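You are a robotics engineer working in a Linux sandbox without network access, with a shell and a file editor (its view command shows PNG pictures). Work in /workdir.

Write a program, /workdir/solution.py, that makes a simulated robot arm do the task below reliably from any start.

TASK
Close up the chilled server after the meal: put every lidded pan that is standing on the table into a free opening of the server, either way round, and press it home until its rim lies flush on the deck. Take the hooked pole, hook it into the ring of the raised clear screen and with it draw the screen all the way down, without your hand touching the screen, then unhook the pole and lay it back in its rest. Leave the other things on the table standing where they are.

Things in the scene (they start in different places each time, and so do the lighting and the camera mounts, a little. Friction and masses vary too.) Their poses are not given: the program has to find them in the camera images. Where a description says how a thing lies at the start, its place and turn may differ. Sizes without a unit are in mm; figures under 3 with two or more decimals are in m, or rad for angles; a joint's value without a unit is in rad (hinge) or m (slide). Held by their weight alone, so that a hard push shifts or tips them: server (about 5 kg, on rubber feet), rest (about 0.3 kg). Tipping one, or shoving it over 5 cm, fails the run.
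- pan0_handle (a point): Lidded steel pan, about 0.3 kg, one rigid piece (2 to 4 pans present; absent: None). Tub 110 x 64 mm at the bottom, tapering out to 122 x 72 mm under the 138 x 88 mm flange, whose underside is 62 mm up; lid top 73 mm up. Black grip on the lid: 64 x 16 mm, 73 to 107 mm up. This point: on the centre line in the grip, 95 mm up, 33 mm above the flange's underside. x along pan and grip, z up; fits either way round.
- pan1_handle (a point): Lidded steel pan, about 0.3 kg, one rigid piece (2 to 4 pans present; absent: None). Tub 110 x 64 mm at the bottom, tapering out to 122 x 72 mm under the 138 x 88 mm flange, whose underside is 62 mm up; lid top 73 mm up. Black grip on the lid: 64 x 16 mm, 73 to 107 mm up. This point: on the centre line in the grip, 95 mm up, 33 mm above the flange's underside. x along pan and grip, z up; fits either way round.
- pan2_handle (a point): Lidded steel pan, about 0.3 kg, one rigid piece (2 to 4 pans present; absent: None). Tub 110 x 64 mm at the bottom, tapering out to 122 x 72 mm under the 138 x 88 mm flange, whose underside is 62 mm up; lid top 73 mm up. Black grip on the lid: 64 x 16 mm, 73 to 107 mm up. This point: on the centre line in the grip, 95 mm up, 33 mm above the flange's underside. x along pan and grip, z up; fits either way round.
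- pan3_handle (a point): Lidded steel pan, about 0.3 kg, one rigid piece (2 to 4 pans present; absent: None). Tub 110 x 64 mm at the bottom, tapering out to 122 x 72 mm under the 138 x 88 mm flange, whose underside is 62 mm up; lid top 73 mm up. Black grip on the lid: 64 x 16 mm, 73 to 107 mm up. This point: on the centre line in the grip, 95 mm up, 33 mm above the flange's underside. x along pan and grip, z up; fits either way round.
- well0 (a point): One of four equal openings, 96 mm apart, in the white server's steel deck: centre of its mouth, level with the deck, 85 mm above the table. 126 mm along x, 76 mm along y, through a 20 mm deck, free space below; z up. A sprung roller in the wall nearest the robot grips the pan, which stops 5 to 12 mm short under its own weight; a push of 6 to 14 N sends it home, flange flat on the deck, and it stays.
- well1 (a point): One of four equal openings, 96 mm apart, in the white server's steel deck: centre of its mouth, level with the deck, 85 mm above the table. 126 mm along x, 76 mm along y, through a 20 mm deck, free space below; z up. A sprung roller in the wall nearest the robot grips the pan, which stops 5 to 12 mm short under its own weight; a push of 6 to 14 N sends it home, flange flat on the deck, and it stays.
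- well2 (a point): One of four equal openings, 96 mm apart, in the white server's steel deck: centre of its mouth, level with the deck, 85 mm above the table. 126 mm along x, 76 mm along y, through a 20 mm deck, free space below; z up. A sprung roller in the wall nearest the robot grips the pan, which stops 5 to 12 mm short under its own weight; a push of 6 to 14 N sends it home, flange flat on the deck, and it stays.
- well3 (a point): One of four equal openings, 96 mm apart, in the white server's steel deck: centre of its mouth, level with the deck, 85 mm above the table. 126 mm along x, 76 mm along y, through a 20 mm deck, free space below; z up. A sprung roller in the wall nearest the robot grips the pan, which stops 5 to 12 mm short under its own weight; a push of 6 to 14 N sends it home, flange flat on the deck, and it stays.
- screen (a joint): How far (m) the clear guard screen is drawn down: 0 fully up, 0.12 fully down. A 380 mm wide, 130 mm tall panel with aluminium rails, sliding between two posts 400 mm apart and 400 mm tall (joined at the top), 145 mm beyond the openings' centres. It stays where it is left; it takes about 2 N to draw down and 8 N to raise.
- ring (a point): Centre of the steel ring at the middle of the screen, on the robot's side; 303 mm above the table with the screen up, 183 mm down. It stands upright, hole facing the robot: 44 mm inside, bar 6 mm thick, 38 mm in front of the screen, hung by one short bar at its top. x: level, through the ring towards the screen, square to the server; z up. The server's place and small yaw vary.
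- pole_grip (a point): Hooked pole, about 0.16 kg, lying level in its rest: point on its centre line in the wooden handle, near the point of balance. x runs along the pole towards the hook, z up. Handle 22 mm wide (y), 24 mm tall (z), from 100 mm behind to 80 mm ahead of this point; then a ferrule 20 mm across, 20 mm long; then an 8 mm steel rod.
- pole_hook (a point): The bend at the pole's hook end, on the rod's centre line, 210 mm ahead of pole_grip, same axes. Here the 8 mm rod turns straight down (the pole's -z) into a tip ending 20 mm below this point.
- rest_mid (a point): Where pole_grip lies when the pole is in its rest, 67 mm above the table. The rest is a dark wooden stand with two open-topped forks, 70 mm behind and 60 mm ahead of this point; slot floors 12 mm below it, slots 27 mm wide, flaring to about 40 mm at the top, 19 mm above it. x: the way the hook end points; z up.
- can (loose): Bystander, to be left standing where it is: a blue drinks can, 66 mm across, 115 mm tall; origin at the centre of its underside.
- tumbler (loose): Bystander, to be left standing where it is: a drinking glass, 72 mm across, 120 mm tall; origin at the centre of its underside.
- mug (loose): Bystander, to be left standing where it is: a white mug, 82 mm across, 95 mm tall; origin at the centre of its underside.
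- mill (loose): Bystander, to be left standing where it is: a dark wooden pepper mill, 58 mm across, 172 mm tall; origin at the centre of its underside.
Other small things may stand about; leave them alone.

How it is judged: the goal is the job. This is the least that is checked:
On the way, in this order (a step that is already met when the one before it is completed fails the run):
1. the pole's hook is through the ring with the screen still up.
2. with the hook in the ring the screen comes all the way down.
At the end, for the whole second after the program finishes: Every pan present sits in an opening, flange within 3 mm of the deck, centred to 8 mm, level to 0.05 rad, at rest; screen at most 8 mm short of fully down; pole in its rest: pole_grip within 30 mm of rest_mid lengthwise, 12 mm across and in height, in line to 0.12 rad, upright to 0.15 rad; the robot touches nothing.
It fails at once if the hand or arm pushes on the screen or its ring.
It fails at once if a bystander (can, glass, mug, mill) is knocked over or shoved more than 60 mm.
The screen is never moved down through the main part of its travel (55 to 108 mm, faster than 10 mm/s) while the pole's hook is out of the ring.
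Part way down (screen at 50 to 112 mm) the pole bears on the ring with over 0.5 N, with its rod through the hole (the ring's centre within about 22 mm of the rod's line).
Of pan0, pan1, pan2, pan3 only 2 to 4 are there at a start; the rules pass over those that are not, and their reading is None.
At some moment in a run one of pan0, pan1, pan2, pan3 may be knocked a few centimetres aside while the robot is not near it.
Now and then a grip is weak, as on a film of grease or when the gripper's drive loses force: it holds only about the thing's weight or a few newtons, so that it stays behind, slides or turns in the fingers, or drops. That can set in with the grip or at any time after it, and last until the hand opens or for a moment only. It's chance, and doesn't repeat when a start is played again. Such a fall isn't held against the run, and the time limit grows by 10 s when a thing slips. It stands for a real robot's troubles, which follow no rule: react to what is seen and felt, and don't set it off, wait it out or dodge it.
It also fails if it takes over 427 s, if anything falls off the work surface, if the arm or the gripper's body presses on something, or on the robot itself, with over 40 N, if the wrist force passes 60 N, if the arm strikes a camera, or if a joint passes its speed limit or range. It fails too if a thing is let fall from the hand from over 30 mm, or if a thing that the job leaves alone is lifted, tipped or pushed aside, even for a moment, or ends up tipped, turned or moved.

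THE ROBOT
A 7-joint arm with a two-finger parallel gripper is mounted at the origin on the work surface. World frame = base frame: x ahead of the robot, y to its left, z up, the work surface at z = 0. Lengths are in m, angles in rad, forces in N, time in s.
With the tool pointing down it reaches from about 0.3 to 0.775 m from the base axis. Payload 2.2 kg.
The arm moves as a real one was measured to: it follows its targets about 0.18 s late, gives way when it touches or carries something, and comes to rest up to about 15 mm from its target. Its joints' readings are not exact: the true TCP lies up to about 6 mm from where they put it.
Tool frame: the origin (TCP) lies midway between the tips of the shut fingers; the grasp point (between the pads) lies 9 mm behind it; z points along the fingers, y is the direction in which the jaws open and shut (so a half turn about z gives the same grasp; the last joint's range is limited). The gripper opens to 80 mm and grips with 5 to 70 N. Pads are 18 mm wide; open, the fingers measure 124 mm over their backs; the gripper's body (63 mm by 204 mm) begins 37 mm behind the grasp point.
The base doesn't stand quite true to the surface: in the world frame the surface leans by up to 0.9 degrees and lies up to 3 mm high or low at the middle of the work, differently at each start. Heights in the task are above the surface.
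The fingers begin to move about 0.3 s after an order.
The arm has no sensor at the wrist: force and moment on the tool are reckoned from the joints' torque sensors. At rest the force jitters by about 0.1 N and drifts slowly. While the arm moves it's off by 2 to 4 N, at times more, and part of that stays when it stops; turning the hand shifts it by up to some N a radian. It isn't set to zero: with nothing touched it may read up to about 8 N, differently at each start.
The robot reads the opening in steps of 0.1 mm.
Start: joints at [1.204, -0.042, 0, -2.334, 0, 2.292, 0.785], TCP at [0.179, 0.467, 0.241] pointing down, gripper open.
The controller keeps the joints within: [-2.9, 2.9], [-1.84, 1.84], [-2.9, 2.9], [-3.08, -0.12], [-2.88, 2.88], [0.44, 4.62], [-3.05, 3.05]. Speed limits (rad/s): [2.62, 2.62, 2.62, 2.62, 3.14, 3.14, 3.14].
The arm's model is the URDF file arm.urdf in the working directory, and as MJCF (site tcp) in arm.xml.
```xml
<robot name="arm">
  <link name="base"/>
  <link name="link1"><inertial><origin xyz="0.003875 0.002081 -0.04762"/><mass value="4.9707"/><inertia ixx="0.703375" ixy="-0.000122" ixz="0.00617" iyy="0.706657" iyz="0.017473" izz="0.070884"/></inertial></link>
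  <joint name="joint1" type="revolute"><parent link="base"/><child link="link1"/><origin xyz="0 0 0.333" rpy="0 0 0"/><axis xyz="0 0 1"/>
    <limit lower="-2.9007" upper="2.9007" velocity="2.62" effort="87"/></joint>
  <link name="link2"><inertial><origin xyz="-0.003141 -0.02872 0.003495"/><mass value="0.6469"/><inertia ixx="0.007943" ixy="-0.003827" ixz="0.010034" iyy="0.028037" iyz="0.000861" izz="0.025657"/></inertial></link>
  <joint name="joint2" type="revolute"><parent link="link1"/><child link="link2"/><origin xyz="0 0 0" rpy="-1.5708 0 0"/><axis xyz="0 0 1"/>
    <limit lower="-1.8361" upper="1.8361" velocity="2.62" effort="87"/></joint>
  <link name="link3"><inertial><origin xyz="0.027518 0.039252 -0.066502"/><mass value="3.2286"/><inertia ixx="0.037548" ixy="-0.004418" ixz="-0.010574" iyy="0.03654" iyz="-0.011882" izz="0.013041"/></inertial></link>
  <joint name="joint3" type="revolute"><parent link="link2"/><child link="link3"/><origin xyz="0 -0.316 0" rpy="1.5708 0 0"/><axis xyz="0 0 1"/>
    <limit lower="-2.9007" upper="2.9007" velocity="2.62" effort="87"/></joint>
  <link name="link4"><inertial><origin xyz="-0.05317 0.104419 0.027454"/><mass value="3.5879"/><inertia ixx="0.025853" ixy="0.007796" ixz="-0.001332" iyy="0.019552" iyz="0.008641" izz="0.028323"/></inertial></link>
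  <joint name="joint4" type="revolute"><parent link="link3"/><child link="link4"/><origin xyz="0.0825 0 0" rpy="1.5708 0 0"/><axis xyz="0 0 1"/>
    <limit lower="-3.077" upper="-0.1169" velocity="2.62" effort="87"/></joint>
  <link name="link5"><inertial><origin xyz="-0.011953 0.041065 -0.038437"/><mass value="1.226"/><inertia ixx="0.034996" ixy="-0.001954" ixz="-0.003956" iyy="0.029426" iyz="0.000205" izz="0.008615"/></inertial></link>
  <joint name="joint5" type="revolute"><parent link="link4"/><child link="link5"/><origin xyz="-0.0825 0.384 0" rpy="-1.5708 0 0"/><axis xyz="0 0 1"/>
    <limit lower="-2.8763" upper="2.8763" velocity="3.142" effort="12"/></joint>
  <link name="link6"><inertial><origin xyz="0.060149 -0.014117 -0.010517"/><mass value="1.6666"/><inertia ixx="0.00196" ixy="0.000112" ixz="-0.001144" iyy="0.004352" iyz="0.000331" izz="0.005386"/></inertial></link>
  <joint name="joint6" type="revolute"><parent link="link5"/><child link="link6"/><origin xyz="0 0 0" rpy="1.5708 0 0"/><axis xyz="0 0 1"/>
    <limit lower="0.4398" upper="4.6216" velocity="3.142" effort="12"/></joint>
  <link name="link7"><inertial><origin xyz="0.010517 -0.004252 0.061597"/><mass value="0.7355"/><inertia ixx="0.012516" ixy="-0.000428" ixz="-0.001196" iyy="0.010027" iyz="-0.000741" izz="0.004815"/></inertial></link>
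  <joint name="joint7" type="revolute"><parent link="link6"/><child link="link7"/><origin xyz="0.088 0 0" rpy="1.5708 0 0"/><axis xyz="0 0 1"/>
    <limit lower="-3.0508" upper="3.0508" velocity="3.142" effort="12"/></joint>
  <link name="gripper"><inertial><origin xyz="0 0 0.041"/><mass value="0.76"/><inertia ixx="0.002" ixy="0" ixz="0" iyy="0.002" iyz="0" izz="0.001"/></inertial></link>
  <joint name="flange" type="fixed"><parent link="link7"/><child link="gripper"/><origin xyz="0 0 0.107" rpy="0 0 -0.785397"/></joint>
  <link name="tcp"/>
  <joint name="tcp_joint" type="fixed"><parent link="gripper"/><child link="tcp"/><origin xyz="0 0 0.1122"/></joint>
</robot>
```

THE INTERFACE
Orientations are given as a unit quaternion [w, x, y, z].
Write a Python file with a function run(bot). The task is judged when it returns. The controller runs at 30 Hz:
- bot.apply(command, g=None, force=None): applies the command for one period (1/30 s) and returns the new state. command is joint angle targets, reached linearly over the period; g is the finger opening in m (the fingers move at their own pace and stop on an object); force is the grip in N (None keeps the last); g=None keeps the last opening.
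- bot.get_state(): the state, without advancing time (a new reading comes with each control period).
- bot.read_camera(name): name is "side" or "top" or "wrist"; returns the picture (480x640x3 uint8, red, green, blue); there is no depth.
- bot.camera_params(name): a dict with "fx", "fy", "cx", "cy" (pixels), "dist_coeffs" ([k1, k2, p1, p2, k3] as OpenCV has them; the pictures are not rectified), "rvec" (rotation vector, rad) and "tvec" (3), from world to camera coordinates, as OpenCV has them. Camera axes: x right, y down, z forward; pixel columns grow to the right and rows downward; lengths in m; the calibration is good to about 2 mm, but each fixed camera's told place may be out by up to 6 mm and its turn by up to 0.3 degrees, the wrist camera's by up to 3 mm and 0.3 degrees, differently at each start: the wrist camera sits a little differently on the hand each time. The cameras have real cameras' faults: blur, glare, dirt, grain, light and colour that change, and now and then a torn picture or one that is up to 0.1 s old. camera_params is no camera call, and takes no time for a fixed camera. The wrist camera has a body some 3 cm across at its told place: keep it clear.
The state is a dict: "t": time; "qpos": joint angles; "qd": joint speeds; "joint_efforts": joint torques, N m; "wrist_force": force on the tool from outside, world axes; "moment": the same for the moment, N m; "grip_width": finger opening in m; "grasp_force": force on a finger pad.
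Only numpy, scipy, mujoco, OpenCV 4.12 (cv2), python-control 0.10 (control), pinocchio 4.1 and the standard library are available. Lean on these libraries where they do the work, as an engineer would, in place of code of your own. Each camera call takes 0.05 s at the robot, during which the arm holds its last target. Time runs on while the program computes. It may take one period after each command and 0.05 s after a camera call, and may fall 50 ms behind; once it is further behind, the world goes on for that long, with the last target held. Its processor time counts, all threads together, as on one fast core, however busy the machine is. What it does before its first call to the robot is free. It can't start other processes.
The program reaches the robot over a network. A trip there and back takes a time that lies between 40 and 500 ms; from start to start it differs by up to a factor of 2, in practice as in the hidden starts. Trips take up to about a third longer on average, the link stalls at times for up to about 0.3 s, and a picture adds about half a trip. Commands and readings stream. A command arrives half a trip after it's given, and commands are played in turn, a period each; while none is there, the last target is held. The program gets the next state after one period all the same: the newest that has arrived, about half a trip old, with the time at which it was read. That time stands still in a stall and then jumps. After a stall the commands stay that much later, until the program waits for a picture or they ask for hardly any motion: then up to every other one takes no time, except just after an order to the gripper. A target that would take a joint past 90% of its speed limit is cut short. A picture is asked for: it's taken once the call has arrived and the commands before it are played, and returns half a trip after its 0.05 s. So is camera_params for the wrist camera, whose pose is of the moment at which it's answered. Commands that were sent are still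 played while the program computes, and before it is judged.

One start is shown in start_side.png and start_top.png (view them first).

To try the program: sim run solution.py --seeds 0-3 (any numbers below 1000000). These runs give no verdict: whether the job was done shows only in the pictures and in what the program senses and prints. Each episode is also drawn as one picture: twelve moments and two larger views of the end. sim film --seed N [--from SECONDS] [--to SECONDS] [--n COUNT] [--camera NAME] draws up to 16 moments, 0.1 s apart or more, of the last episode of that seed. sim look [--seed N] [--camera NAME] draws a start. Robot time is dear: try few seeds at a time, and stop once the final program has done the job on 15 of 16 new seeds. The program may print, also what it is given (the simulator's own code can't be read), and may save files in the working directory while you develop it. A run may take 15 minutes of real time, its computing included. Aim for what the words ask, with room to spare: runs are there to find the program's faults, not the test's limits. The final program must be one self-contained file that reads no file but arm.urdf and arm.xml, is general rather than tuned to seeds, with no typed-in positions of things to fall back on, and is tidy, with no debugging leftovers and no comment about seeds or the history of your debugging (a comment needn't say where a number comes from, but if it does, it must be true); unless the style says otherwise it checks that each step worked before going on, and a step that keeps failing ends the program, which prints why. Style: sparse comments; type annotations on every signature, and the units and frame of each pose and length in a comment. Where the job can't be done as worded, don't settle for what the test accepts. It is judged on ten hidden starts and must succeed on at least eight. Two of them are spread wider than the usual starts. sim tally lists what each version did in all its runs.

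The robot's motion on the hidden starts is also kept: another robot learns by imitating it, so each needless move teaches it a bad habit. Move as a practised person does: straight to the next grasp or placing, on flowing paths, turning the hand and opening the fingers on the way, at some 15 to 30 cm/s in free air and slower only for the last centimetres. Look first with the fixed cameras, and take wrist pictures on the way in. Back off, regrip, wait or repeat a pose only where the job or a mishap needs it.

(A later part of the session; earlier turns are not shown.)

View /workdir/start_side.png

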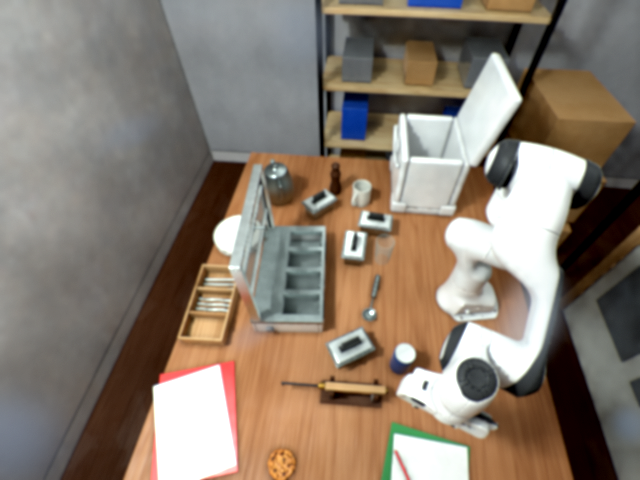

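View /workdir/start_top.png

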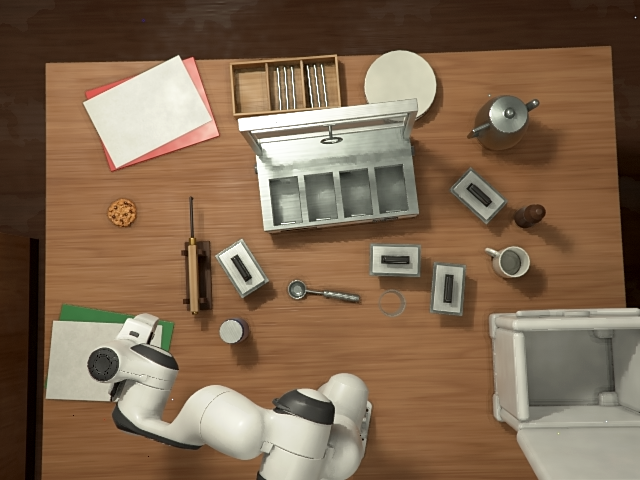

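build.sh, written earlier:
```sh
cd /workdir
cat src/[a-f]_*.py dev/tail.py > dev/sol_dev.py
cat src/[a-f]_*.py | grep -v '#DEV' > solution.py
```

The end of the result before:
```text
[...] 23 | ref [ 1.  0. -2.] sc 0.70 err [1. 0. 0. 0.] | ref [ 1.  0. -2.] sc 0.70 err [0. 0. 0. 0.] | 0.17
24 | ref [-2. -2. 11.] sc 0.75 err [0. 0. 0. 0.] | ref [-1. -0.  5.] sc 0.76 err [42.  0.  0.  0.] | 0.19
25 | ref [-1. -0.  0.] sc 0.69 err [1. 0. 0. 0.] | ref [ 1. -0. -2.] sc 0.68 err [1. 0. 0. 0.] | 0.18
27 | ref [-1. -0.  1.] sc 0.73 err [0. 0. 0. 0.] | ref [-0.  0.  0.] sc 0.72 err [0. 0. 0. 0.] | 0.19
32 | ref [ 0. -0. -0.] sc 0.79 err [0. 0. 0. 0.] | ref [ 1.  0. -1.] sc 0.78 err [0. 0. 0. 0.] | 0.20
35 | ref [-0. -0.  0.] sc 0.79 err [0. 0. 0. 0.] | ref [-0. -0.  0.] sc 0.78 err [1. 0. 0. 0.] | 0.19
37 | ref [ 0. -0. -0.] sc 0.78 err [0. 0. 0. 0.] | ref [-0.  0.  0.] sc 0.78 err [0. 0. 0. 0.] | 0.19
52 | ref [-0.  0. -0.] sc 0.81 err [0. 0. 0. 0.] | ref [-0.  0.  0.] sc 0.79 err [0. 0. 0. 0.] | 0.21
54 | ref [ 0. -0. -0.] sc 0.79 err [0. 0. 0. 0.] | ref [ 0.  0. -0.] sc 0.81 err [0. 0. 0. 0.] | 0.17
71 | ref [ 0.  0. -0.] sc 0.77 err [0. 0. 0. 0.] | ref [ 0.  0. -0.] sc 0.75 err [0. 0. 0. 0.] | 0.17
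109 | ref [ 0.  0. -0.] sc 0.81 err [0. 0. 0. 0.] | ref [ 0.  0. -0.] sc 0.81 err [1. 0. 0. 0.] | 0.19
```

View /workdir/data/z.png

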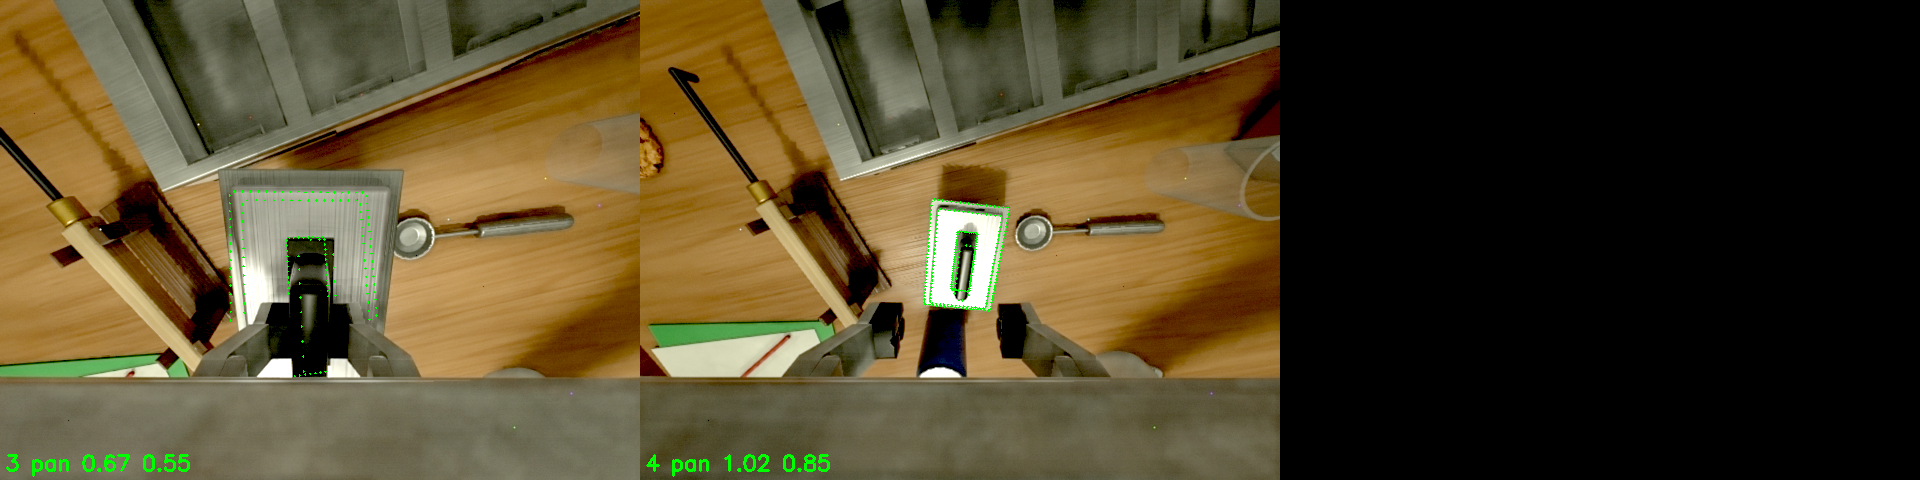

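```bash
cd /workdir && ls data/faults; sh build.sh; wc -l solution.py; cat src/f_task.py
```

```bash
cd /workdir && cat dev/pz2.py; sim tally | tail -30
```

```text
1604 solution.py


# ---------------------------------------------------------------- what is where, and how to get there

HOVER = 0.075  # height above a grasp from which the wrist camera looks, m
MARGIN = 0.014  # clearance wanted round the hand, m
BARRED = 9.0  # cost of a move that must not be made; costs are in m of travel

# Points on the things to keep clear of, m, each in its own frame.
FRAME_POINTS = shell([*POSTS, box((0.129, 0.161), (-0.21, 0.21), (0.30, 0.33)),
                      box((0.139, 0.141), (-0.19, 0.19), (0.09, 0.26))], 0.018)
RING_POINTS = shell([box((-0.010, 0.003), (-0.032, 0.032), (-0.05, 0.032))])
DECK_POINTS = shell([box((-0.074, 0.165), (-0.21, 0.21), (0, 0))], 0.02)[::2]
PAN_POINTS = shell([PAN_BODY[0], PAN_BODY[2]], 0.02)
POLE_POINTS = shell(POLE_BODY[:2], 0.02)
FORK_POINTS = shell([box((x - 0.008, x + 0.008), (-0.03, 0.03), (-0.02, 0.019)) for x in (-0.07, 0.06)], 0.02)


@dataclass
class Grasp:
    hand: Array  # hand pose in the thing's frame, m
    width: float  # of the thing between the pads, m
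    opening: float  # of the fingers on the way in, m
    effort: float  # how much less welcome than the best grasp, in m of travel
    roll: float = 0.0  # by which the closing fingers roll the thing, rad

    def on(self, thing: Array) -> Array:
        """World hand pose (m) for the thing at this world pose."""
        return thing @ pose(roll=self.roll) @ self.hand


class World:
    """The arm and the best known poses of the things round it; all in the world frame, m."""

    def __init__(self, bot: Any) -> None:
        self.arm = Arm(bot, Kinematics())
        self.scene = read_scene(self.arm)
        self.parking = self.arm.hand  # out of the top camera's way
        self.shift = np.eye(4)  # from where the top camera puts a thing to where the wrist camera does
        self.server, self.server_seen = self.scene.server, False
        self.drop = 0.0  # how far the screen is down
        self.pans = list(self.scene.pans)  # not yet seated
        self.seated: dict[int, Array] = {}  # by opening
        self.pole = self.scene.pole  # as last seen lying
        self.rest = self.scene.pole.copy()  # of the pole in its rest

    def well(self, index: int) -> Array:
        """World pose (m) of a pan that is home in an opening."""
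        return self.server @ pose((0, WELL_Y[index], PAN_SEAT))

    def free_wells(self) -> list[int]:
        return [index for index in range(len(WELL_Y)) if index not in self.seated]

    def ring(self, drop: float) -> Array:
        """World pose (m) of the ring with the screen drawn down by drop, m."""
        return self.server @ pose(RING_UP - [0, 0, drop])

    def floor(self) -> float:
        """World height (m) of the top of the low clutter."""
        return self.server[2, 3] - DECK_HEIGHT + CLUTTER_TOP

    def table(self, height: float, near: Array) -> Array:
        """The world pose near, laid parallel to the table and height (m) above it."""
        local = inv(self.server) @ near
        return self.server @ pose((*local[:2, 3], height - DECK_HEIGHT), yaw_of(local))

    def obstacles(self, *but: Array) -> Array:
        """World points (m) on everything known to be in the way, except the things whose poses are given."""
        things = [(self.server, FRAME_POINTS), (self.server, DECK_POINTS), (self.ring(self.drop), RING_POINTS),
                  (self.rest, FORK_POINTS), (self.pole, POLE_POINTS), (self.shift, self.scene.loose_points()),
                  *((pan, PAN_POINTS) for pan in (*self.pans, *self.seated.values()))]
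        return np.vstack([carry(frame, points) for frame, points in things if all(frame is not it for it in but)])

    def crowding(self, hands: Sequence[Array], boxes: Sequence[Box], points: Array) -> Array:
        """Cost of each world hand pose for bringing boxes (hand frame, m) near world points (m)."""
        tight, bulky = (1 - clearance(np.array(hands), boxes, near, MARGIN) / MARGIN
                        for near in (points, carry(self.shift, self.scene.bulk)))
        return tight + 2 * tight ** 2 + 0.5 * bulky

    def travel(self, goal: Array, floor: float, boxes: Sequence[Box], points: Array, **options: Any) -> bool:
        """Go to world hand pose goal on one arc, crossing at least at world height floor (m); False if stopped.

        boxes (hand frame, m) keep clear of points (world, m).
        """
        start, front = self.arm.here, self.server @ pose((-0.13, 0, 0))
        best: tuple[float, Array] | None = None
        for extra, detour in sorted(product((0, 0.02, 0.05, 0.09), (0, 0.5, 1)), key=lambda c: c[0] + 0.06 * c[1]):
            up, down = (raised(hand, max(0, floor + extra - hand[2, 3])) for hand in (start, goal))
            depth = carry(inv(front), (up + down)[:3, 3] / 2)[0]
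            crossing = arc(up, down, -detour * max(0.04, depth) * front[:3, 0])
            track = make_track(start, [*((hand, FAST) for hand in crossing), (goal, 0.6 * FAST)], 0.65)
            samples = track[np.linspace(0, len(track) - 1, len(track) // 3).astype(int)]
            crowding = self.crowding(track_poses(samples), boxes, points)
            unavoidable = [crowding[end] * (norm((samples - samples[end])[:, :2], axis=1) < 0.02) for end in (0, -1)]
            excess = (crowding - np.maximum(*unavoidable)).max()
            cost = excess + 2 * extra + 0.12 * detour
            if (best is None or cost < best[0]) and self.arm.joint_track(track) is not None:
                best = cost, track
                if excess < 0.05:
                    break
        if best is None:
            raise Failure("there is no way to the next place within the arm's reach")
        return self.arm.follow(best[1], **options)

    def grip(self, thing: Array, grasp: Grasp) -> None:
        """Come down, square to the jaws, onto a grasp of the thing at this world pose (m), and shut them."""
        arm, pick = self.arm, grasp.on(thing)
        upward = np.eye(3)[2] - pick[2, 1] * pick[:3, 1]

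        def above(height: float) -> Array:
            """World hand pose height (m) short of the grasp."""
            return shifted(height * upward / norm(upward)) @ pick

        aside = offset(arm.here, above(arm.here[2, 3] - pick[2, 3]))
        legs = [(above(0.045), 0.16), (above(0.012), 0.12), (pick, 0.06)]
        if norm(aside[:3]) > 0.025 or norm(aside[3:]) > 0.2:
            legs[0] = (above(HOVER), 0.2)
        if abs(arm.width - grasp.opening) > 0.005:
            arm.order(grasp.opening)
            arm.wait(FINGER_DELAY)
        arm.move(legs, 0.45, cue=(-FINGER_DELAY, 0.0))

    def survey(self) -> View:
        """Swing the arm out of the top camera's way and take its picture."""
        self.travel(self.parking, self.floor() + 0.13, hand_boxes(self.arm.width), self.obstacles())
        return self.arm.look("top")

    def list_pans(self, top: View) -> None:
        self.pans = [self.table(PAN_HEIGHT, self.shift @ pan) for pan in find_pans(top, self.scene.server)]

    def adopt(self, told: Array, seen: Array) -> None:
        """Move what is known only from the top camera by the error found at one thing (world poses, m)."""
        change = shifted(seen[:3, 3] - told[:3, 3])
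        self.shift = change @ self.shift
        self.pans = [change @ pan for pan in self.pans]
        self.rest, self.pole = change @ self.rest, change @ self.pole
        if not self.server_seen:
            self.server = change @ self.server

    def see_server(self, view: View, blockers: Sequence[Box]) -> None:
        """Refine the server's pose from a wrist picture that blockers (world frame, m) partly hide."""
        hidden = [*blockers, *(part for pan in self.seated.values() for part in placed(pan, PAN_BODY))]
        if self.server_seen:
            span, heights, sigma = 0.008, (0,), (0.003, 0.003, 0.003, 0.006, 0.006, 0.008)
        else:
            span, heights, sigma = 0.034, (0, -0.006, 0.006), (0.004, 0.004, 0.006, 0.012, 0.012, 0.015)
        guesses = self.server @ shifts(spread(span, 0.002), spread(span, 0.002), heights)
        found = best_fit(view, SERVER.edges, guesses, sigma, SERVER.solids, hidden)
        log("server", view, found, SERVER.edges)  #DEV
        if found.support >= 0.5 and found.count >= 25:
            if not self.server_seen:
                self.adopt(self.server, found.pose)
            self.server, self.server_seen = found.pose, True

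    def see_slipped(self, view: View, model: Model, held: Array, pitch: float, slide: float, sink: float) -> Fit:
        """Find a thing last known at held (hand frame, m) that turned (rad), slid and sank (m) by up to so much."""
        hand = self.arm.hand
        slid = shifts(spread(slide, 0.002), (0,), spread(sink, 0.002)) @ held
        guesses = np.concatenate([hand @ swing(turn) @ slid for turn in spread(pitch, 0.04)])
        found = best_fit(view, model.edges, guesses, slack(held, (0.003, 0.001, 0.003), (0.005, 0.05, 0.005)),
                         model.solids, tries=12)
        log("slipped", view, found, model.edges)  #DEV
        return found


# ---------------------------------------------------------------- seating the pans

PRESS = 22.0  # N
POISE = 0.087  # a pan above its seat while the opening is looked at, m
PAN_GRASPS = [Grasp(pose((x, 0, 0.003 - PAD), yaw), 0.016, 0.044, 8 * abs(x))
              for yaw in (0, np.pi) for x in (0, -0.012, 0.012)]
PAN_GRASPS += [Grasp(pose((0, 0, 0.003 - PAD), yaw), 0.064, 0.080, 0.3) for yaw in (-np.pi / 2, np.pi / 2)]
ASKEW_GRASPS = [Grasp(pose((0, 0, 0.003 - PAD), yaw) @ swing(pitch), 0.016, 0.050, 0.1 + abs(pitch) / 2)
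                for yaw in (0, np.pi) for pitch in (-0.4, -0.2, 0.2, 0.4)]


@dataclass
class PanPlan:
    cost: float  # in m of travel
    grasp: Grasp
    well: int
    turn: float  # of the pan in its opening: none or a half turn, rad


def see_pan(view: View, planes: Sequence[Array], half: float, others: Sequence[Array]) -> Array | None:
    """World pose (m) of a pan that is none of the others, within half (m) of the world poses planes.

    With one plane the pan stands on it, turned any way; with many it lies askew, roughly in line with one.
    """
    if len(planes) == 1:
        yaws, least, nearness, tries, depth, tilt = HALF_TURN, 0.7, 2.0, 1, 0.005, 0.01
    else:
        yaws, least, nearness, tries, depth, tilt = spread(0.7, 0.1), 0.5, 0.5, 40, 0.015, 0.1
    matches = [(score - nearness * distance(guess, plane), guess) for plane in planes
               for score, guess in search(view, PAN, plane, (half, half), yaws, count=2)
               if score > least and all(distance(guess, other) > 0.04 for other in others)]
    steps = np.concatenate([shifts(spread(0.002, 0.002), spread(0.002, 0.002), spread(depth, 0.005)) @ pose(yaw=yaw)
                            for yaw in spread(0.03, 0.03)])
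    fits = [best_fit(view, PAN.edges, guess @ steps, (0.004, 0.004, 0.8 * depth, tilt, tilt, 0.04), PAN.solids)
            for _, guess in sorted(matches, key=lambda match: -match[0])[:tries]]
    found = max(fits, key=lambda f: f.score, default=None)
    if found: log("pan %.2f" % max(m[0] for m in matches), view, found, PAN.edges)  #DEV
    return found.pose if found and found.support > 0.5 and found.score > 0.55 else None


class PanJob:
    def __init__(self, world: World) -> None:
        self.world, self.arm = world, world.arm
        self.held = np.eye(4)  # the gripped pan, hand frame, m
        self.width = 0.0  # of that pan between the pads, m
        self.last_held = np.eye(4)  # its world pose when last felt in the fingers, m

    def sunk(self, pan: Array, well: int) -> bool:
        """Whether a pan at this world pose (m) sits in an opening, needing only a push."""
        x, y, z = offset(self.world.well(well), pan)[:3]
        return np.hypot(x, y) < 0.014 and z < 0.018

    def plans_for(self, pan: Array) -> list[PanPlan]:
        """The cheapest way to put the pan at this world pose (m) into each free opening."""
        world, plans = self.world, []
        now, points, wells = hand_vector(self.arm.here), world.obstacles(pan), world.free_wells()
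        ends, askew = list(product(wells, (0, np.pi))), tilt_of(pan) > 0.1
        for grasp in PAN_GRASPS + ASKEW_GRASPS * askew:
            boxes, pick = hand_boxes(grasp.opening)[:4], grasp.on(pan)
            places = [grasp.on(world.well(well) @ pose(yaw=turn)) for well, turn in ends]
            at_pick = grasp.effort + world.crowding([raised(pick, z) for z in (0, 0.06, 0.13)], boxes, points).max()
            at_pick += BARRED * (askew and not self.arm.reaches(pick))
            at_place = world.crowding([raised(place, z) for place in places for z in (0.04, 0.09)], boxes, points)
            a = hand_vector(pick)
            for (well, turn), place, crowding in zip(ends, places, at_place.reshape(-1, 2).max(1)):
                b = hand_vector(place)
                wound_up = sum(abs(v[3] - np.arctan2(v[1], v[0]) - np.pi / 4) > 2.7 for v in (a, b))
                turning = abs(a[3] - now[3]) + abs(b[3] - a[3]) + 0.5 * abs(b[3])
                stays = self.sunk(pan, well) and abs(b[3] - a[3]) < 1
                cost = at_pick + crowding + BARRED * wound_up + 0.08 * turning + distance(pick, place) ** 2 - 5 * stays
                plans.append(PanPlan(cost, grasp, well, turn))
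        return [min((plan for plan in plans if plan.well == well), key=lambda plan: plan.cost) for well in wells]

    def assign(self) -> PanPlan:
        """Plan for the first of the loose pans that leaves the others openings that suit them."""
        if len(self.world.pans) > len(self.world.free_wells()):
            raise Failure("there are more pans than free openings")
        plans = [self.plans_for(pan) for pan in self.world.pans]
        plan = plans[0][linear_sum_assignment([[plan.cost for plan in row] for row in plans])[1][0]]
        say("plan", "%.3f" % plan.cost, hand_vector(plan.grasp.hand), plan.well, plan.turn)  #DEV
        if plan.cost >= BARRED:
            raise Failure("there is no room for the hand at a pan")
        return plan

    def approach(self) -> PanPlan | None:
        """Go above the nearest loose pan and find it in the wrist picture; None if it is not there."""
        world = self.world
        world.pans.sort(key=lambda pan: distance(pan, self.arm.here))
        plan, told = self.assign(), world.pans[0]
        world.travel(raised(plan.grasp.on(told), HOVER), world.floor() + 0.04, hand_boxes(plan.grasp.opening),
                     world.obstacles(), cue=(0.4, plan.grasp.opening))
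        for half in (0.075, 0.11):
            seen = see_pan(self.arm.look(), [told], half, list(world.seated.values()))
            if seen is not None:
                break
        else:
            return None
        knocked = distance(told, seen) > (0.014 if world.server_seen else 0.020) or abs(offset(told, seen)[5]) > 0.12
        say("moved", offset(told, seen), knocked)  #DEV
        if not knocked:
            world.adopt(told, seen)
< truncated lines 268-512 >
...rm.reaches(hand, margin) for hand in hands):
                self.grasp = POLE_GRASPS[number]
                say("pole grasp", hand_vector(self.grasp.hand), self.grasp.roll, costs[number])  #DEV
                return
        raise Failure("there is no grasp of the pole that is clear and within reach")

    def hover(self, pole: Array) -> None:
        """Go above the pole at this world pose (m), tipped up so that the wrist camera sees the hook."""
        world = self.world
        spot = pole @ shifted((max(0.012, self.grasp.hand[0, 3]), 0, HOVER + 0.004))
        hand = next(filter(self.arm.reaches, (spot @ pose(pitch=-pitch) for pitch in (0.35, 0.26, 0.13))), spot)
        world.travel(hand, world.floor() + 0.025, hand_boxes(POLE_OPENING), world.obstacles(world.pole),
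                     cue=(0.4, POLE_OPENING))

    def find_pole(self, planes: Sequence[Array], half: float) -> bool:
        """Look down for the pole, about in line with one of the world poses planes and within half (m) of it."""
        world = self.world
        for _ in range(2):
            view = self.arm.look()
            matches = [search(view, POLE, plane, (half, half), spread(0.2, 0.02), 0.002)[0] for plane in planes]
            fits = [fit_pole(view, guess, 0.004 if len(planes) == 1 else 0.05)
                    for score, guess in sorted(matches, key=lambda match: -match[0])[:12] if score > 0.7]
            for found in sorted(fits, key=lambda f: -f.score):
                log("pole %.2f" % max(m[0] for m in matches), view, found, POLE.edges); say("pole vs rest", offset(world.rest, found.pose))  #DEV
                tail_height = offset(world.server, found.pose @ shifted((-0.1, 0, 0)))[2] + DECK_HEIGHT
                if found.support > 0.4 and found.score > 0.56 and tail_height > 0.002:
                    world.pole, self.side = found.pose, tip_side(view, found.pose)
                    return True
        return False

    def pole_rests(self) -> bool:
        away = np.abs(offset(self.world.rest, self.world.pole))
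        return bool(np.all(away < (0.02, 0.009, 0.012, 0.1, 0.06, 0.08)))

    def find_fallen_pole(self) -> None:
        """Find the pole wherever it lies, go above it and choose how to take it."""
        world, top = self.world, self.world.survey()
        score, guess = max((search_table(top, POLE, height, np.arange(-np.pi, np.pi, 0.035))[0]
                            for height in (0.02, 0.08)), key=lambda match: match[0])
        say("fallen pole", score, hand_vector(guess))  #DEV
        if score < 0.7:
            raise Failure("the pole has fallen where it cannot be seen")
        world.pole = world.table(POLE_HEIGHT, world.shift @ guess)
        self.choose_grasp()
        self.hover(raised(world.pole, 0.025))
        planes = [world.table(height, world.pole) @ pose(pitch=pitch)
                  for height, pitch in product(np.arange(0.015, 0.14, 0.02), spread(0.48, 0.08))]
        if not self.find_pole(planes, 0.05):
            raise Failure("the pole has fallen so that it cannot be made out")
        self.choose_grasp()

    def pick(self) -> Hold | None:
        """Grip the pole; None if the grip misses or feels weak."""
        arm, grasp, lying = self.arm, self.grasp, self.world.pole
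        self.world.grip(lying, grasp)
        arm.wait(0.35)
        view = arm.look()
        if not arm.grips(grasp.width):
            print("The pole was not held firmly")
            arm.release(POLE_OPENING)
            return None
        log_grasp(arm, grasp.on(lying))  #DEV
        pole = arm.hand @ inv(grasp.hand @ nudge(offset(grasp.on(lying), arm.hand) * (1, 0, 1, 0, 1, 0)))
        found = best_fit(view, POLE.edges, pole @ shifts(spread(0.003, 0.001), spread(0.003, 0.001), (0,)),
                         (0.002, 0.003, 0.0007, 0.003, 0.001, 0.006))
        log("gripped", view, found, POLE.edges)  #DEV
        if found.support > 0.45:
            pole = found.pose
        arm.order(lift=POLE_WEIGHT)
        return Hold(inv(arm.hand) @ pole, arm.width, markings(view, pole))

    def check_hold(self, view: View, hold: Hold) -> bool:
        """Bring hold up to date; False if the grip is weak or the pole has slipped or is gone."""
        arm, expected = self.arm, self.arm.hand @ hold.pose
        if hold.lost(arm):
            return False
        found = fit(view, POLE.edges, expected, (0.0004, 0.001, 0.0003, 0.003, 0.01, 0.004), reach=4)
        slide = max(spread(0.02, 0.0005), key=lambda x: hold.marks @ markings(view, found.pose @ shifted((x, 0, 0))))
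        log("hold", view, found, POLE.edges); say("change", offset(expected, found.pose), "slide %.4f" % slide)  #DEV
        if found.support >= 0.4 and abs(slide) <= 0.0015 and abs(offset(expected, found.pose)[4]) <= 0.025:
            hold.pose = inv(arm.hand) @ found.pose
            return not arm.weak
        print("The pole slipped in the fingers")
        found = self.world.see_slipped(view, POLE, hold.pose, 1.0, 0.04, 0.016)
        say("slip", offset(expected, found.pose))  #DEV
        if found.support > 0.4:
            hold.pose, hold.marks = inv(arm.hand) @ found.pose, markings(view, found.pose)
        return False

    def see_screen(self, view: View, hold: Hold, reach: float) -> Array | None:
        """World pose (m) of the ring, with the screen within reach (m) of where it is thought to be."""
        world, hidden = self.world, placed(self.arm.hand @ hold.pose, POLE_BODY)
        world.see_server(view, hidden)
        edges = SCREEN[view.sees(carry(world.ring(world.drop), SCREEN[:, :3]), hidden)]
        if len(edges) < 60:
            return None
        drops = np.arange(max(world.drop - reach, 0) - 0.003, min(world.drop + reach, TRAVEL) + 0.003, 0.001)
        rings = np.array([world.ring(drop) for drop in drops])
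        scores = view.match(edges, rings) + [0.2 * rail_plainness(view, ring) for ring in rings]
        found = fit(view, SCREEN, rings[np.argmax(scores)], (0.0005, 0.002, 0.003, 0.005, 0.002, 0.003),
                    blockers=hidden, reach=3)
        log("screen %.4f" % -offset(world.ring(0), found.pose)[2], view, found, SCREEN)  #DEV
        if found.support < 0.3 or found.score < 0.38:
            return None
        world.drop = -offset(world.ring(0), found.pose)[2]
        return found.pose

    def vantage(self, hold: Hold) -> Array:
        """World hand pose (m) short of the ring, tipped up so that the wrist camera sees the screen's rail."""
        ring = self.world.ring(self.world.drop)
        ready, rail = hold.hand_for(ring, -0.04, 0.02), carry(ring, np.array([0.043, 0, -0.083]))
        pitches = (0.58, 0.5, 0.42, 0.35, 0.26) if self.world.drop < 0.05 else (0.35, 0.26, 0.13)
        hands = (raised(pose(ready[:3, 3], yaw_of(ring), -pitch), up)
                 for up, pitch in product(np.arange(0, 0.13, 0.03), pitches))
        return next((hand for hand in hands if self.arm.row_of(hand, rail) > 15 and self.arm.reaches(hand)), ready)

    def hook(self, hold: Hold) -> Array | None:
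        """Thread the hook and return the ring's world pose (m); None if that fails or the screen is down."""
        world, arm = self.world, self.arm
        if not world.travel(self.vantage(hold), world.floor() + 0.04, hold.boxes(), world.obstacles(world.pole),
                            stop=lambda: arm.weak):
            return None
        for reach in (0.04, 0.04, TRAVEL):
            view = arm.look()
            if not self.check_hold(view, hold):
                return None
            ring = self.see_screen(view, hold, reach)
            if ring is None:
                continue
            if world.drop >= DOWN:
                return None
            free_force = arm.force
            legs = [(hold.hand_for(ring, -0.032, THREAD), 0.15), (hold.hand_for(ring, HOOK_DEPTH, THREAD), 0.06)]
            if arm.move(legs, 0.4, stop=lambda: hold.lost(arm) or (free_force - arm.force) @ ring[:3, 0] > 9):
                if not self.check_hold(arm.look(), hold):
                    self.unhook(hold, ring)
                    return None
                bend = hold.hook_at(ring, arm.hand)
                say("hook vs ring", bend)  #DEV
                if bend[0] > 0.009 and norm(bend[1:3]) < 0.019:
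                    return ring
            back = arm.here @ hold.pose @ shifted((-0.05, 0, 0)) @ inv(hold.pose)
            if not arm.move([(back, 0.08), (self.vantage(hold), 0.15)], 0.4, stop=lambda: hold.lost(arm), free=0):
                return None
        print("The hook did not go through the ring")
        world.drop = 0.0  # next time, look from where the whole travel is in view
        return None

    def draw(self, hold: Hold, ring: Array) -> None:
        """Draw the screen down by the hooked ring, at this world pose (m), and unhook."""
        world, arm, hands = self.world, self.arm, []
        top = ring @ shifted((0, 0, world.drop))
        bottom = top @ shifted((0, 0, -TRAVEL))

        def weak() -> bool:
            hands.append(arm.hand)
            return arm.weak

        for overshoot in (0.017, 0.025, 0.033):
            legs = [(hold.hand_for(ring, HOOK_DEPTH, -BEARING), 0.09),
                    (hold.hand_for(bottom, HOOK_DEPTH, 0.005 - BEARING), 0.12),
                    (hold.hand_for(bottom, HOOK_DEPTH, -BEARING - overshoot), 0.06)]
            if arm.move(legs, 0.4, stop=weak, free=0):
                arm.move([(hold.hand_for(bottom, HOOK_DEPTH, THREAD), 0.1)], 0.3, stop=weak, free=0)
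            view = arm.look()
            steady = self.check_hold(view, hold)
            # The rod's lowest place tells roughly how far the screen came; the picture settles it.
            lowest = inv(top) @ min([*hands, arm.hand], key=lambda hand: hand[2, 3]) @ hold.pose
            rod_height = lowest[2, 3] - lowest[0, 3] * lowest[2, 0] / lowest[0, 0]
            world.drop = float(np.clip(-rod_height - BEARING - FLEX, world.drop, TRAVEL))
            say("drop by touch", -rod_height - BEARING - FLEX)  #DEV
            seen = self.see_screen(view, hold, 0.018) is not None
            ring = top @ shifted((0, 0, -world.drop))
            if world.drop >= DOWN or not steady:
                break
        if steady and not seen:
            self.unhook(hold, ring, [(self.vantage(hold), 0.15)])
            seen = self.see_screen(arm.look(), hold, 0.018) is not None
        else:
            self.unhook(hold, ring)
        if not seen:
            world.drop = min(world.drop, DOWN - 0.001)

    def unhook(self, hold: Hold, ring: Array, onward: Sequence[Leg] = ()) -> None:
        """Level the pole about its hook, centre that in the ring (world pose, m), draw it out and go on."""
        arm, legs = self.arm, []
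        if hold.lost(arm):
            return
        ahead, *_, pitch, _ = hold.hook_at(ring, arm.here)
        if ahead > -0.008:
            legs = [(hold.hand_for(ring, HOOK_DEPTH, THREAD, share * pitch), 0.1)
                    for share in np.linspace(1, 0, 2 + int(abs(pitch) / 0.12))[1:]]
            if abs(pitch) > 0.05:
                arm.move(legs, 0.3, free=0)
                legs = []
        arm.move([*legs, (hold.hand_for(ring, -0.03, THREAD), 0.09), *onward], 0.3, stop=lambda: hold.lost(arm), free=0)

    def laying(self, hold: Hold) -> Array:
        """World hand pose (m) that puts the pole in its rest; one that swung in the fingers may swing part way back."""
        world = self.world
        exact = world.rest @ pose(roll=-RIGHTING * self.side if hold.on_side else self.grasp.roll) @ inv(hold.pose)
        if abs(offset(inv(self.grasp.hand), hold.pose)[4]) < 0.05:
            return exact
        turns = spread(0.7, 0.05)
        hands = [exact @ swing(turn) for turn in turns]
        costs = world.crowding(hands, hand_boxes(POLE_OPENING), world.obstacles(world.pole))
        costs += [3 * abs(turn) + BARRED * (abs(hand_vector(hand)[4]) > 0.42) for turn, hand in zip(turns, hands)]
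        return hands[np.argmin(costs)]

    def lay(self, hold: Hold) -> bool:
        """Lay the pole in its rest and let go; False if it is lost on the way."""
        world, arm, place = self.world, self.arm, self.laying(hold)
        if hold.on_side and world.crowding([place], hold.boxes()[:4], world.obstacles(world.pole, world.rest))[0] > 1:
            raise Failure("there is no room to turn the fallen pole upright")
        if not hold.lost(arm) and world.travel(raised(place, 0.05), world.floor() + 0.045, hold.boxes(),
                                               world.obstacles(world.pole), stop=lambda: hold.lost(arm)):
            self.check_hold(arm.look(), hold)
            if not hold.lost(arm):
                place = self.laying(hold)
                legs = [(raised(place, 0.035), 0.1), (raised(place, 0.01), 0.08), (raised(place, -0.001), 0.05)]
                arm.move(legs, 0.4, free=0.4)
        laid, world.pole = not hold.lost(arm), world.rest.copy()
        arm.release(POLE_OPENING)
        if laid and hold.on_side:
            arm.move([(arm.here @ shifted((0, 0, 0.04)), 0.1)], 0.3)
        return laid

    def close(self) -> None:
        """From above the pole in its rest: draw the screen down with it and put it back."""
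        world = self.world
        if not self.find_pole([world.table(POLE_HEIGHT, world.rest)], 0.04):
            raise Failure("the pole is not in its rest")
        world.shift, world.rest = shifted((world.pole - world.scene.pole)[:3, 3]), world.pole.copy()
        for _ in range(2 * ATTEMPTS):
            ready, hold = self.pole_rests(), self.pick()
            if hold is not None and ready and not hold.on_side and world.drop < DOWN:
                ring = self.hook(hold)
                if ring is not None:
                    self.draw(hold, ring)
            laid = hold is not None and self.lay(hold)
            self.hover(world.rest)
            if laid and hold.on_side:
                continue  # it lies half turned in the forks, and the next grip squares it
            if not self.find_pole([world.rest], 0.04):
                self.find_fallen_pole()
            elif laid and self.pole_rests() and world.drop >= DOWN:
                return
        raise Failure("the screen will not come down" if world.drop < DOWN else "the pole will not stay in its rest")


# ---------------------------------------------------------------- the job

def close_up(world: World) -> None:
    pans, screen = PanJob(world), ScreenJob(world)
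    for _ in range(ATTEMPTS):
        pans.seat_all()
        screen.choose_grasp()
        screen.hover(world.pole)
        world.list_pans(world.arm.look("top"))
        if not world.pans or not world.free_wells():
            screen.close()
            return
    raise Failure("pans keep turning up on the table")


def run(bot: Any) -> None:
    try:
        close_up(World(bot))
    except Failure as reason:
        print(f"Stopped: {reason}")
    else:
        print("Done: pans seated, screen down, pole in its rest")
```

```text
exec(open('dev/lib.py').read())
rng=np.random.default_rng(0);n=0;bad=0
for s in sys.argv[1:]:
    L=load(s);ps=[f for f in L['fits'] if f[0].split()[0]=='pole' and f[3]>.6];o=[]
    for f in (ps[0],ps[-1]):
        v=view_of(L['pics'][f[1]]);t=time.process_time();ref=fit_pole(v,search(v,POLE,f[2],(.04,.04),spread(.2,.02),.002)[0][1],.004);t=time.process_time()-t;e=[]
        for dz in(-.016,-.008,.008,.016):
            g=search(v,POLE,f[2]@pose((*rng.uniform(-.015,.015,2),dz),rng.uniform(-.05,.05)),(.04,.04),spread(.2,.02),.002)[0][1]
            r=fit_pole(v,g,.004);e.append(norm(offset(ref.pose,r.pose)[:3])*1000)
        o.append('ref %s sc %.2f err %s'%(np.round(offset(f[2],ref.pose)[:3]*1000),ref.score,np.round(e)))
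    print(s,*o,'%.2f'%t,sep=' | ')
versions 1-2: 5 runs
version 3, dev/cap.py: 36 runs, on seeds 4-39; peak wrist force 0 N, highest fall 0 mm, largest shift of a thing to be left alone 0 mm
version 4, dev/sol_dev.py: 1 runs, on seeds 0; peak wrist force 22 N, highest fall 0 mm, largest shift of a thing to be left alone 0 mm
version 5, dev/com.py: 1 runs, on seeds 0; peak wrist force 2 N, highest fall 1 mm, largest shift of a thing to be left alone 0 mm
version 6, dev/com.py: 1 runs, on seeds 5; peak wrist force 2 N, highest fall 12 mm, largest shift of a thing to be left alone 0 mm
version 7, dev/sol_dev.py: 4 runs, on seeds 8,11,15,19; peak wrist force 32 N, highest fall 0 mm, largest shift of a thing to be left alone 1 mm
version 8, dev/sol_dev.py: 8 runs, on seeds 20-27; peak wrist force 28 N, highest fall 0 mm, largest shift of a thing to be left alone 0 mm
version 9, dev/sol_dev.py: 4 runs, on seeds 28-31; peak wrist force 60 N, highest fall 56 mm, largest shift of a thing to be left alone 1 mm
version 10, dev/sol_dev.py: 4 runs, on seeds 32-35; peak wrist force 19 N, highest fall 172 mm, largest shift of a thing to be left alone 0 mm
version 11, dev/sol_dev.py: 4 runs, on seeds 32-35; peak wrist force 11 N, highest fall 64 mm, largest shift of a thing to be left alone 0 mm
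version 12, dev/sol_dev.py: 4 runs, on seeds 28,36-38; peak wrist force 35 N, highest fall 48 mm, largest shift of a thing to be left alone 1 mm
version 13, dev/sol_dev.py: 4 runs, on seeds 52,54,71,109; peak wrist force 24 N, highest fall 0 mm, largest shift of a thing to be left alone 0 mm
version 14, dev/sol_dev.py: 6 runs, on seeds 33-34,37,39,71,109; peak wrist force 26 N, highest fall 65 mm, largest shift of a thing to be left alone 0 mm
The program as it stands hasn't run.
```

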